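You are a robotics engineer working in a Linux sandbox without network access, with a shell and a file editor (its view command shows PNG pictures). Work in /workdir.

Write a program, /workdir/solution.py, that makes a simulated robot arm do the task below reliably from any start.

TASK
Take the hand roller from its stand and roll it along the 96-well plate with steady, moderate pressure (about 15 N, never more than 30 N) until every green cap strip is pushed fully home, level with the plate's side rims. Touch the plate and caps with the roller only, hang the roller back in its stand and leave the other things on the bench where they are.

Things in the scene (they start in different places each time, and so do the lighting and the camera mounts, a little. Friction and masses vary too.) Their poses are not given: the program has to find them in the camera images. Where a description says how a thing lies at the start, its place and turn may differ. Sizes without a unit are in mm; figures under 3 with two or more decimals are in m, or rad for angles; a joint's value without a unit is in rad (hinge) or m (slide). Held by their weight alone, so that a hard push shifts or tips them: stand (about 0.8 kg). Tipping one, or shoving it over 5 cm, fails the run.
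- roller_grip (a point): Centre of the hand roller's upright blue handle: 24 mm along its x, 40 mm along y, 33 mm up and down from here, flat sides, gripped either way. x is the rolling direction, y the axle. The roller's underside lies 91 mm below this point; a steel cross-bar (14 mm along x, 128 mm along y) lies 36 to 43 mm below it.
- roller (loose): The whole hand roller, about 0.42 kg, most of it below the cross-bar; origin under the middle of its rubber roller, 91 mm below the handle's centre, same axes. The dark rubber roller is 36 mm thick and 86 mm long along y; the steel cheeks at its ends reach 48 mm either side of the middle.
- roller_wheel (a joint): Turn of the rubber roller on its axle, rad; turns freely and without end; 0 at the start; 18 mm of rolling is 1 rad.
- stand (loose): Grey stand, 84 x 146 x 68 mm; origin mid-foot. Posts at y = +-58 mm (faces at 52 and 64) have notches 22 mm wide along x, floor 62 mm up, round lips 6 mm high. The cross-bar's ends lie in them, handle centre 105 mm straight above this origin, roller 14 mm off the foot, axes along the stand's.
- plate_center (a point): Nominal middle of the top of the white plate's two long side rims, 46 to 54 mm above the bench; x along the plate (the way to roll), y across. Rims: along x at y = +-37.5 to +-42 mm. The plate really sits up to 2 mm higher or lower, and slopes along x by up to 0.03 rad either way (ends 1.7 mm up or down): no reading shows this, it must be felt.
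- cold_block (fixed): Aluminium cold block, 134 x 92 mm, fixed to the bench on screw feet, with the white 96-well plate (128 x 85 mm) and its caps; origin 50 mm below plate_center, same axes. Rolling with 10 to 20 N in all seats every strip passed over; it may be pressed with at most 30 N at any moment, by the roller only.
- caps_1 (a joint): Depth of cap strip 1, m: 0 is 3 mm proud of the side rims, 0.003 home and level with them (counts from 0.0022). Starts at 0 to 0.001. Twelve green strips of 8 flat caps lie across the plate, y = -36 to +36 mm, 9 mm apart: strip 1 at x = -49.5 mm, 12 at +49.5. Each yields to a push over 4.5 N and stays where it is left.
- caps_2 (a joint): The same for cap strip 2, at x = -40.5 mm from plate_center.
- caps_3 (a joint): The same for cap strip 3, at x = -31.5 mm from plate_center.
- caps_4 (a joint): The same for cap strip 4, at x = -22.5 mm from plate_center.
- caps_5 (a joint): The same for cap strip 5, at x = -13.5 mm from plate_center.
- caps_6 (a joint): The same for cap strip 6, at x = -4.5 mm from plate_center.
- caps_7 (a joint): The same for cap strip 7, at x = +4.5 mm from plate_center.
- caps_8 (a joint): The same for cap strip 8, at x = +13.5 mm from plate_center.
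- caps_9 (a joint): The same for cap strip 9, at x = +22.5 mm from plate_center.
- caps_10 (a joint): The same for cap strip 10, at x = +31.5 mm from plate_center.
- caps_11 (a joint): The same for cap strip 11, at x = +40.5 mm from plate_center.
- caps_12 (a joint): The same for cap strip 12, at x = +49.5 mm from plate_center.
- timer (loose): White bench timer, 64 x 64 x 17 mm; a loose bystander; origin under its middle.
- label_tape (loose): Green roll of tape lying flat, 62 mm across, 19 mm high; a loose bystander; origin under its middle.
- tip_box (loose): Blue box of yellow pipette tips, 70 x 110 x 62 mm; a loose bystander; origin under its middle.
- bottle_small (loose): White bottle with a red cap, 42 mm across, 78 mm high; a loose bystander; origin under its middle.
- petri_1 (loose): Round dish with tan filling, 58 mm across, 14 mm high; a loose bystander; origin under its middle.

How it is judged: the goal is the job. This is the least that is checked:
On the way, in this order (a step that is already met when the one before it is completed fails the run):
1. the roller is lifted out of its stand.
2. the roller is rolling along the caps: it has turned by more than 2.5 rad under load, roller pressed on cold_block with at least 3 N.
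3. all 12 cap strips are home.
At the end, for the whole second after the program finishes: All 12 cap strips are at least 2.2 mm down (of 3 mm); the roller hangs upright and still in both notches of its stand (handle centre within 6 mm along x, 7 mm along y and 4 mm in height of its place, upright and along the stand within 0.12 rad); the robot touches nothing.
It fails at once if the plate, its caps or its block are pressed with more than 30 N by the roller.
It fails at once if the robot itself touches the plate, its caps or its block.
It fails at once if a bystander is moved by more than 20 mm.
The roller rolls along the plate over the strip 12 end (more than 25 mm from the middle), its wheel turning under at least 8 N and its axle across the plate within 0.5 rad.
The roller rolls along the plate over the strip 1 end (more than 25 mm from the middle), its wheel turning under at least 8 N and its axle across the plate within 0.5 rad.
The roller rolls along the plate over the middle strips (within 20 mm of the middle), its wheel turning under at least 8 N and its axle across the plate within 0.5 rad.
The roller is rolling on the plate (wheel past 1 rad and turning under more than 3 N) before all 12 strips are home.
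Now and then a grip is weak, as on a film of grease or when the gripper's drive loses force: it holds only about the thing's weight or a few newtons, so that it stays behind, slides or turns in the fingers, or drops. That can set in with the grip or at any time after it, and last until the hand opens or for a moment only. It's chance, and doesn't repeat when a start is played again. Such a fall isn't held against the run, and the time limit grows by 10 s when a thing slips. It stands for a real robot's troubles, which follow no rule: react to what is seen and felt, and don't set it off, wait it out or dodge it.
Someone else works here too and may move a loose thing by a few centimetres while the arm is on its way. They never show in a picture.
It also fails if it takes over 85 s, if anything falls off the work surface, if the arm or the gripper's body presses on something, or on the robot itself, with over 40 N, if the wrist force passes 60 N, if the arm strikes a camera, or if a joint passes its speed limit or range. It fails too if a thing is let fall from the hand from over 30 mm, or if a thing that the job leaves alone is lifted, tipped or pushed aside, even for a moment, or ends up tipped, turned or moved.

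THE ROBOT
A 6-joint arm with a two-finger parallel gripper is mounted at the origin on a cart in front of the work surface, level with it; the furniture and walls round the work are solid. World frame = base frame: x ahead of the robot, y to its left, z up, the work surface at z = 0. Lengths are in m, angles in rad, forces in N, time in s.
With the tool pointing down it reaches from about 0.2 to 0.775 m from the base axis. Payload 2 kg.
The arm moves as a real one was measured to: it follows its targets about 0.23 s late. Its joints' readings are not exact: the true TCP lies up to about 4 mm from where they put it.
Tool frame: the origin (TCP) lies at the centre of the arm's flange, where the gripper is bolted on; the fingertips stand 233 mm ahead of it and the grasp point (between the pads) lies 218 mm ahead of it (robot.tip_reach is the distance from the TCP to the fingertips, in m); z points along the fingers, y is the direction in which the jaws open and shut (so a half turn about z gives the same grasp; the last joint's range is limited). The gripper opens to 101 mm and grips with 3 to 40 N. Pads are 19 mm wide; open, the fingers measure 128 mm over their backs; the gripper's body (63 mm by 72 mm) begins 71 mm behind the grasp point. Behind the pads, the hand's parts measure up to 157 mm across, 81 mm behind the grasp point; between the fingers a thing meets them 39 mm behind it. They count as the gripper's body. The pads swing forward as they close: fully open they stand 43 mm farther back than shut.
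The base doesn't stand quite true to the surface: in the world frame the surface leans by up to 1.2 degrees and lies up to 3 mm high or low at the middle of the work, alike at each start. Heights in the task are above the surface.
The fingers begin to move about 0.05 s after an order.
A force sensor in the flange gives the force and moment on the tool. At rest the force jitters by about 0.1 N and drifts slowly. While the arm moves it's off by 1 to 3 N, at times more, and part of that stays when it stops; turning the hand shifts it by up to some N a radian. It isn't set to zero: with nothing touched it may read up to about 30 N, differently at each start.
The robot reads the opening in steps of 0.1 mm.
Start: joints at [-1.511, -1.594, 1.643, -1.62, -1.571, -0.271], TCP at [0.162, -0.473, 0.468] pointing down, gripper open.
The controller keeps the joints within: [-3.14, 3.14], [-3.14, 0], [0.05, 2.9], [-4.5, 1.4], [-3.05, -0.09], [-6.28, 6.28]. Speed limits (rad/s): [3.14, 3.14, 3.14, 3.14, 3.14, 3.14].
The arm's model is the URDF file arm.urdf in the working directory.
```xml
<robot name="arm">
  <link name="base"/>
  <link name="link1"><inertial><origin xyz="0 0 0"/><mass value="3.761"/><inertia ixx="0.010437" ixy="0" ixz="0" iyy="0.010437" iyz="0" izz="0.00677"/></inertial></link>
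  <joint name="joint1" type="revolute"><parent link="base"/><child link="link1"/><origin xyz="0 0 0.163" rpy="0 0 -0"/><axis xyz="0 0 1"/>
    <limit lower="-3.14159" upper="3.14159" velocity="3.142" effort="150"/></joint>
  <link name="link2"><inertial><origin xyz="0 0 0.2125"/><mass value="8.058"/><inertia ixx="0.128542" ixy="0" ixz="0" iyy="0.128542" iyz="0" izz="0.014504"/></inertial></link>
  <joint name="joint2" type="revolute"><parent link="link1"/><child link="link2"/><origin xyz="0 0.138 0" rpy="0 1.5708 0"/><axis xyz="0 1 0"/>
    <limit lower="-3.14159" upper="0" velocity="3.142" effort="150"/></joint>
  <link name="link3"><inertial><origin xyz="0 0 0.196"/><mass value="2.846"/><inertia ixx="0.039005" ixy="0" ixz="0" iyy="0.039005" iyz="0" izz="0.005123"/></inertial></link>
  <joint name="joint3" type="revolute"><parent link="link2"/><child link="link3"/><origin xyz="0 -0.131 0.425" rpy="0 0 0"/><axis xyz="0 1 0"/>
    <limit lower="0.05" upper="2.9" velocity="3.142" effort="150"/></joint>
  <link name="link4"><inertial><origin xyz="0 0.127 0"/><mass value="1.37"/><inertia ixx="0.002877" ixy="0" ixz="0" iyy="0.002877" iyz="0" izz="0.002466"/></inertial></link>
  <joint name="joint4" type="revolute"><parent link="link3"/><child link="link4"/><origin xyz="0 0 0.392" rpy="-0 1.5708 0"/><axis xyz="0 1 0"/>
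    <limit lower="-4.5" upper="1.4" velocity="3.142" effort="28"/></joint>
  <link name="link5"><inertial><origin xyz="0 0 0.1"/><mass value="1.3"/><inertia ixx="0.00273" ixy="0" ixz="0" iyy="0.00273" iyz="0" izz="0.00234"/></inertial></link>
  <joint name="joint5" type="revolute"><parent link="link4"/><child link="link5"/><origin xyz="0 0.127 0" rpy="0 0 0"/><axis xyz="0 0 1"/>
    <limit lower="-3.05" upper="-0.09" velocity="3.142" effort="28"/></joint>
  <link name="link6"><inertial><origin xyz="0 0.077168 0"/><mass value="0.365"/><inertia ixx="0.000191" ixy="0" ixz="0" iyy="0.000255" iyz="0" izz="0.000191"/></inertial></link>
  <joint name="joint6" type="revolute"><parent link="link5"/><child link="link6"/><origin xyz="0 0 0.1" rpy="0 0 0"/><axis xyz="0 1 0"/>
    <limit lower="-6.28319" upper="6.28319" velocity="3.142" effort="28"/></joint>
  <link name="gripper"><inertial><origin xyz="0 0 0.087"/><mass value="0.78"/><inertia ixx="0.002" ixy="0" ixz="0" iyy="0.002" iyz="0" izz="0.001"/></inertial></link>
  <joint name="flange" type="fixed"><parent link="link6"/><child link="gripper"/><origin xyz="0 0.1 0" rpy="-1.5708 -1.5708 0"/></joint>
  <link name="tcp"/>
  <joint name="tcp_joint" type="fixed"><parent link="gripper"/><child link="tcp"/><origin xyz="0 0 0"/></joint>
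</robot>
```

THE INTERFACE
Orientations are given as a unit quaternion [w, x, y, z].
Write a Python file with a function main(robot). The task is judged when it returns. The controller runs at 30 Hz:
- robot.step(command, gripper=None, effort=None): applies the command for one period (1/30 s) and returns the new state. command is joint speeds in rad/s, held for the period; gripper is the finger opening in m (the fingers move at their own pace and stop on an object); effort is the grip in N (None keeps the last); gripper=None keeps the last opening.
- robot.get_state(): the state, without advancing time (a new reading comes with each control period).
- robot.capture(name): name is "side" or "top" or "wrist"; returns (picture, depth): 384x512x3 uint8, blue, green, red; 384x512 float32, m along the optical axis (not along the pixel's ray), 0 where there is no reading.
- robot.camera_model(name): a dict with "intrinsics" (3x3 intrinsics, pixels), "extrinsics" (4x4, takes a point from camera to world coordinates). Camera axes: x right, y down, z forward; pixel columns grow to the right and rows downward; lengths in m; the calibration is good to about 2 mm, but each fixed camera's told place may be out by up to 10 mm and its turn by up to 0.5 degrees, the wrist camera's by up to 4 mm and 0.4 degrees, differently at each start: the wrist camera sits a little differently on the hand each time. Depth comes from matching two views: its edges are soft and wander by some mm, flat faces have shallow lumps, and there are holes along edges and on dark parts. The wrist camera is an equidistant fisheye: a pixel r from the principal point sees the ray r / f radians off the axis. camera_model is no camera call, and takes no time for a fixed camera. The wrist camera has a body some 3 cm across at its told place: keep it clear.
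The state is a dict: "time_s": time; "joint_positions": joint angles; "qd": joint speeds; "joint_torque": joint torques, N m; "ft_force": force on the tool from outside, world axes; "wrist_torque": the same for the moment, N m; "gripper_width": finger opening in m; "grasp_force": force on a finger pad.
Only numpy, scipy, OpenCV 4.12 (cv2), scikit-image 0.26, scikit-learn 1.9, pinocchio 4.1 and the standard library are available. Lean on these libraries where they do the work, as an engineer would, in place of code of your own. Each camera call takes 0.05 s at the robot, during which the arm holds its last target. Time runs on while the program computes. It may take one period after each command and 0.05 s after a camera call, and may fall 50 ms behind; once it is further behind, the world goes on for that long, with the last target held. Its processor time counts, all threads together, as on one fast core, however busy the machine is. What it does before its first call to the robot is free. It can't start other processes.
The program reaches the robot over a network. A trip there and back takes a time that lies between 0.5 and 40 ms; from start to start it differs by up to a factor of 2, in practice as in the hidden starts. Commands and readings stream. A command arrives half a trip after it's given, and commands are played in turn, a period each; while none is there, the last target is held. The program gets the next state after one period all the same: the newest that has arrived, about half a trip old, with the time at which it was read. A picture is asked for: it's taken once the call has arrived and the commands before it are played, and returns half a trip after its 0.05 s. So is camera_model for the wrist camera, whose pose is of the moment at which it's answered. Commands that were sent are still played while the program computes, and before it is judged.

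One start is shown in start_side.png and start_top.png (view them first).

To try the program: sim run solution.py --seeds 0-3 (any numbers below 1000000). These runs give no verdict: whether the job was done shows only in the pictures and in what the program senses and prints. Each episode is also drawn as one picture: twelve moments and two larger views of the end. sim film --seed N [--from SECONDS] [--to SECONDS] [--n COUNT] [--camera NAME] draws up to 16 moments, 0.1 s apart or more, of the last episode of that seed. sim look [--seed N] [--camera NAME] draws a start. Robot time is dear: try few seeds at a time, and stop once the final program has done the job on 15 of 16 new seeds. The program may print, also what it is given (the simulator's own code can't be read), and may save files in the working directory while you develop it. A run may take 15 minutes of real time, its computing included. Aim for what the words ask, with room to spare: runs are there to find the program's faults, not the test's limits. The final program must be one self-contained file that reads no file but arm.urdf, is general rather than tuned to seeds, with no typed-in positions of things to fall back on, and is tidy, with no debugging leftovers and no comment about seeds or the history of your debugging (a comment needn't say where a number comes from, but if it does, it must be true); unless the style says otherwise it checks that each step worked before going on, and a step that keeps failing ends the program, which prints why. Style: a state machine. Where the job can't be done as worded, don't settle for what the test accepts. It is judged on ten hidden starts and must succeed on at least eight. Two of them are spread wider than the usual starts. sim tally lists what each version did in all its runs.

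View /workdir/start_side.png

View /workdir/start_top.png

```bash
cd /workdir; ls -la; sim --help; sim run --help; sim look --help; sim film --help; nproc; which python python3
```

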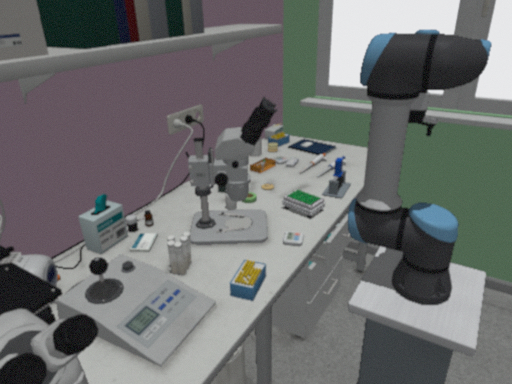

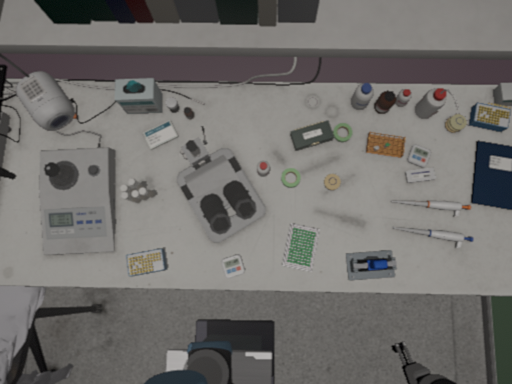

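```text
total 548
drwxr-xr-x  3 agent agent   4096 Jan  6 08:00 .
drwxr-xr-x 23 root  root    4096 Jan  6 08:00 ..
-rw-r--r--  1 agent agent   2849 Jan  1  1970 arm.urdf
drwxr-xr-x  2 agent agent   4096 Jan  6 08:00 pics
-rw-r--r--  1 agent agent 321233 Jan  1  1970 start_side.png
-rw-r--r--  1 agent agent 217149 Jan  1  1970 start_top.png
usage: sim [-h] {run,look,film,tally} ...

positional arguments:
  {run,look,film,tally}

options:
  -h, --help            show this help message and exit
usage: sim run [-h] [--seeds SEEDS] [--film] program

positional arguments:
  program

options:
  -h, --help     show this help message and exit
  --seeds SEEDS
  --film
usage: sim look [-h] [--seed SEED] [--camera CAMERA]

options:
  -h, --help       show this help message and exit
  --seed SEED
  --camera CAMERA
usage: sim film [-h] [--seed SEED] [--from START] [--to STOP] [--n N]
                [--camera CAMERA]

options:
  -h, --help       show this help message and exit
  --seed SEED
  --from START
  --to STOP
  --n N
  --camera CAMERA
4
/bin/python
/bin/python3
```

```bash
cd /workdir; for s in 0 1 2 3 4 5; do sim look --seed $s --camera top; done; sim look --seed 0 --camera wrist; sim look --seed 0; ls pics; sim tally; python -c "import matplotlib; print(1)"
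```

```text
picture: /workdir/pics/look_1.png
picture: /workdir/pics/look_2.png
picture: /workdir/pics/look_3.png
picture: /workdir/pics/look_4.png
picture: /workdir/pics/look_5.png
picture: /workdir/pics/look_6.png
picture: /workdir/pics/look_7.png
picture: /workdir/pics/look_8.png
look_1.png
look_2.png
look_3.png
look_4.png
look_5.png
look_6.png
look_7.png
look_8.png
no runs yet
Traceback (most recent call last):
  File "<string>", line 1, in <module>
    import matplotlib; print(1)
    ^^^^^^^^^^^^^^^^^
ModuleNotFoundError: No module named 'matplotlib'
```

```bash
cd /workdir; python -c "
import cv2,numpy as np
I=[cv2.imread(f'pics/look_{i}.png') for i in range(1,9)]
print([i.shape for i in I])
cv2.imwrite('m.png',np.vstack([np.hstack(I[0:3]),np.hstack(I[3:6])]))"
```

View /workdir/m.png

View /workdir/pics/look_7.png

```text
[(384, 512, 3), (384, 512, 3), (384, 512, 3), (384, 512, 3), (384, 512, 3), (384, 512, 3), (384, 512, 3), (384, 512, 3)]
```

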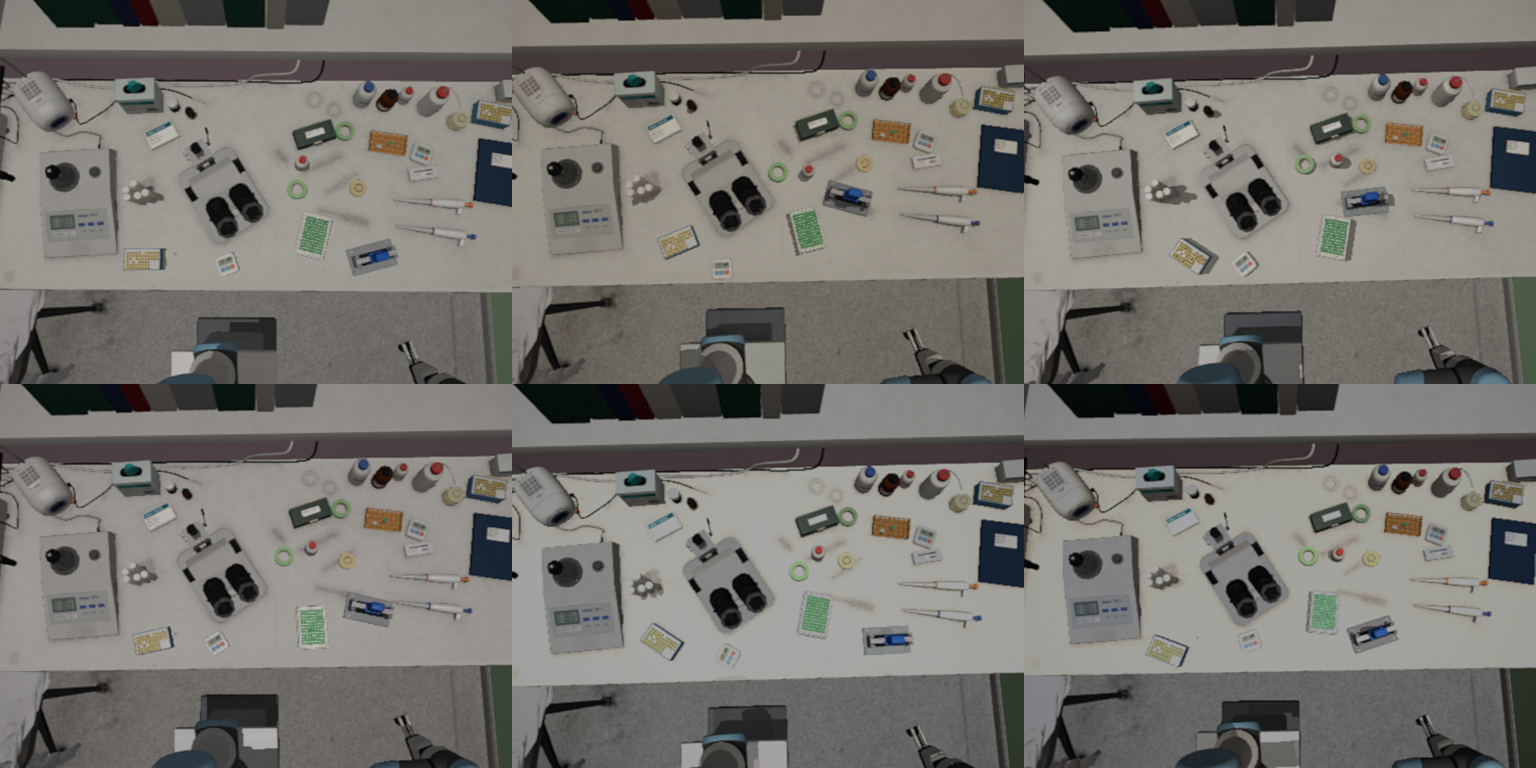

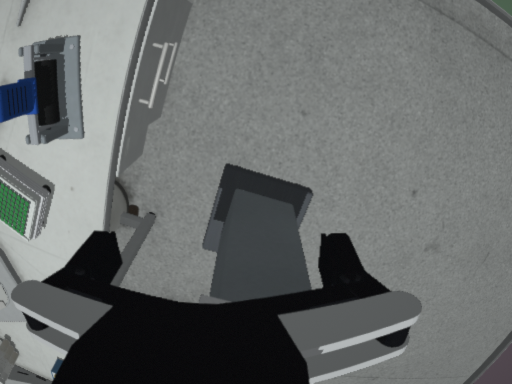

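```bash
cd /workdir; mkdir -p dev data; cat > dev/probe0.py <<'E'
import numpy as np, pickle, time
def main(robot):
    d={}
    print(robot.get_state(), robot.tip_reach, [a for a in dir(robot) if not a.startswith('_')])
    for n in ('top','side','wrist'):
        d[n]=(*robot.capture(n), robot.camera_model(n))
        print(n,d[n][2])
    d['s']=robot.get_state()
    print(d['s'])
    pickle.dump(d,open('data/p0_%d.pkl'%(time.time()*1000%1e7),'wb'))
E
sim run dev/probe0.py --seeds 0; ls data
```

```text
seed 0: ran (1.46 s)
  peaks (forces smoothed over 0.04 s; joint_speed as a share of its limit): {'wrist_N': 0.02, 'joint_speed': 0.0}
  printed:
    {'time_s': 0.0, 'joint_positions': array([-1.511304, -1.5939  ,  1.643412, -1.6203  , -1.5708  , -0.27132 ]), 'qd': array([ 6.77623586e-04, -4.69408303e-04, -1.96541321e-03,  7.24412820e-05,
           -1.61952597e-03, -4.37279438e-06]), 'joint_torque': array([-1.45466391e-01, -2.14854892e+01, -2.24899458e+01, -2.41753395e+00,
           -2.17276788e-02,  1.12853506e-02]), 'ft_force': array([  8.1030156 ,  15.61333103, -26.15483782]), 'wrist_torque': array([ 0.52039621, -0.02484987,  0.14750245]), 'grasp_force': 0.0, 'gripper_width': 0.100772} 0.2335 ['IKError', 'camera_model', 'capture', 'get_state', 'step', 'tip_reach']
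    top {'intrinsics': array([[434.69732929,   0.        , 263.1807387 ],
           [  0.        , 434.69732929, 190.5426384 ],
           [  0.        ,   0.        ,   1.        ]]), 'extrinsics': array([[-2.61628693e-04, -9.85021792e-01,  1.72429700e-01,
             4.08976007e-01],
           [-9.99992358e-01, -4.14879007e-04, -3.88733239e-03,
            -1.11356315e-01],
           [ 3.90064458e-03, -1.72429399e-01, -9.85014156e-01,
             1.38699107e+00],
           [ 0.00000000e+00,  0.00000000e+00,  0.00000000e+00,
             1.00000000e+00]])}
    side {'intrinsics': array([[393.15690389,   0.        , 253.23219717],
           [  0.        , 393.15690389, 187.89397862],
           [  0.        ,   0.        ,   1.        ]]), 'extrinsics': array([[-0.84504625, -0.20870654,  0.4922788 , -0.10844797],
           [-0.53431303,  0.36432498, -0.76274301,  0.97548103],
           [-0.02016001, -0.9075841 , -0.41938608,  0.6972197 ],
           [ 0.        ,  0.        ,  0.        ,  1.        ]])}
    wrist {'intrinsics': array([[320.55854081,   0.        , 261.40820566],
           [  0.        , 320.55854081, 184.71911954],
           [  0.        ,   0.        ,   1.        ]]), 'extrinsics': array([[-9.45504696e-01, -3.02286738e-01, -1.21010734e-01,
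             1.67283697e-01],
           [-3.25608387e-01,  8.77532012e-01,  3.52018105e-01,
            -5.60838033e-01],
           [-2.19611974e-04,  3.72236881e-01, -9.28137736e-01,
             4.08009721e-01],
           [ 0.00000000e+00,  0.00000000e+00,  0.00000000e+00,
             1.00000000e+00]])}
    {'time_s': 0.1583, 'joint_positions': array([-1.511304, -1.593912,  1.6434  , -1.6203  , -1.5708  , -0.271308]), 'qd': array([-9.87249852e-05, -7.22109773e-04, -5.83482761e-04,  1.37066966e-03,
           -8.42451561e-05, -1.02844371e-03]), 'joint_torque': array([-1.53823661e-01, -2.15861904e+01, -2.25246443e+01, -2.36157847e+00,
           -5.85896879e-04,  3.57396609e-03]), 'ft_force': array([  7.99567075,  15.68162183, -26.2874001 ]), 'wrist_torque': array([ 0.51703458, -0.02889682,  0.13986913]), 'grasp_force': 0.0, 'gripper_width': 0.100772}
1 run
p0_2501839.pkl
```

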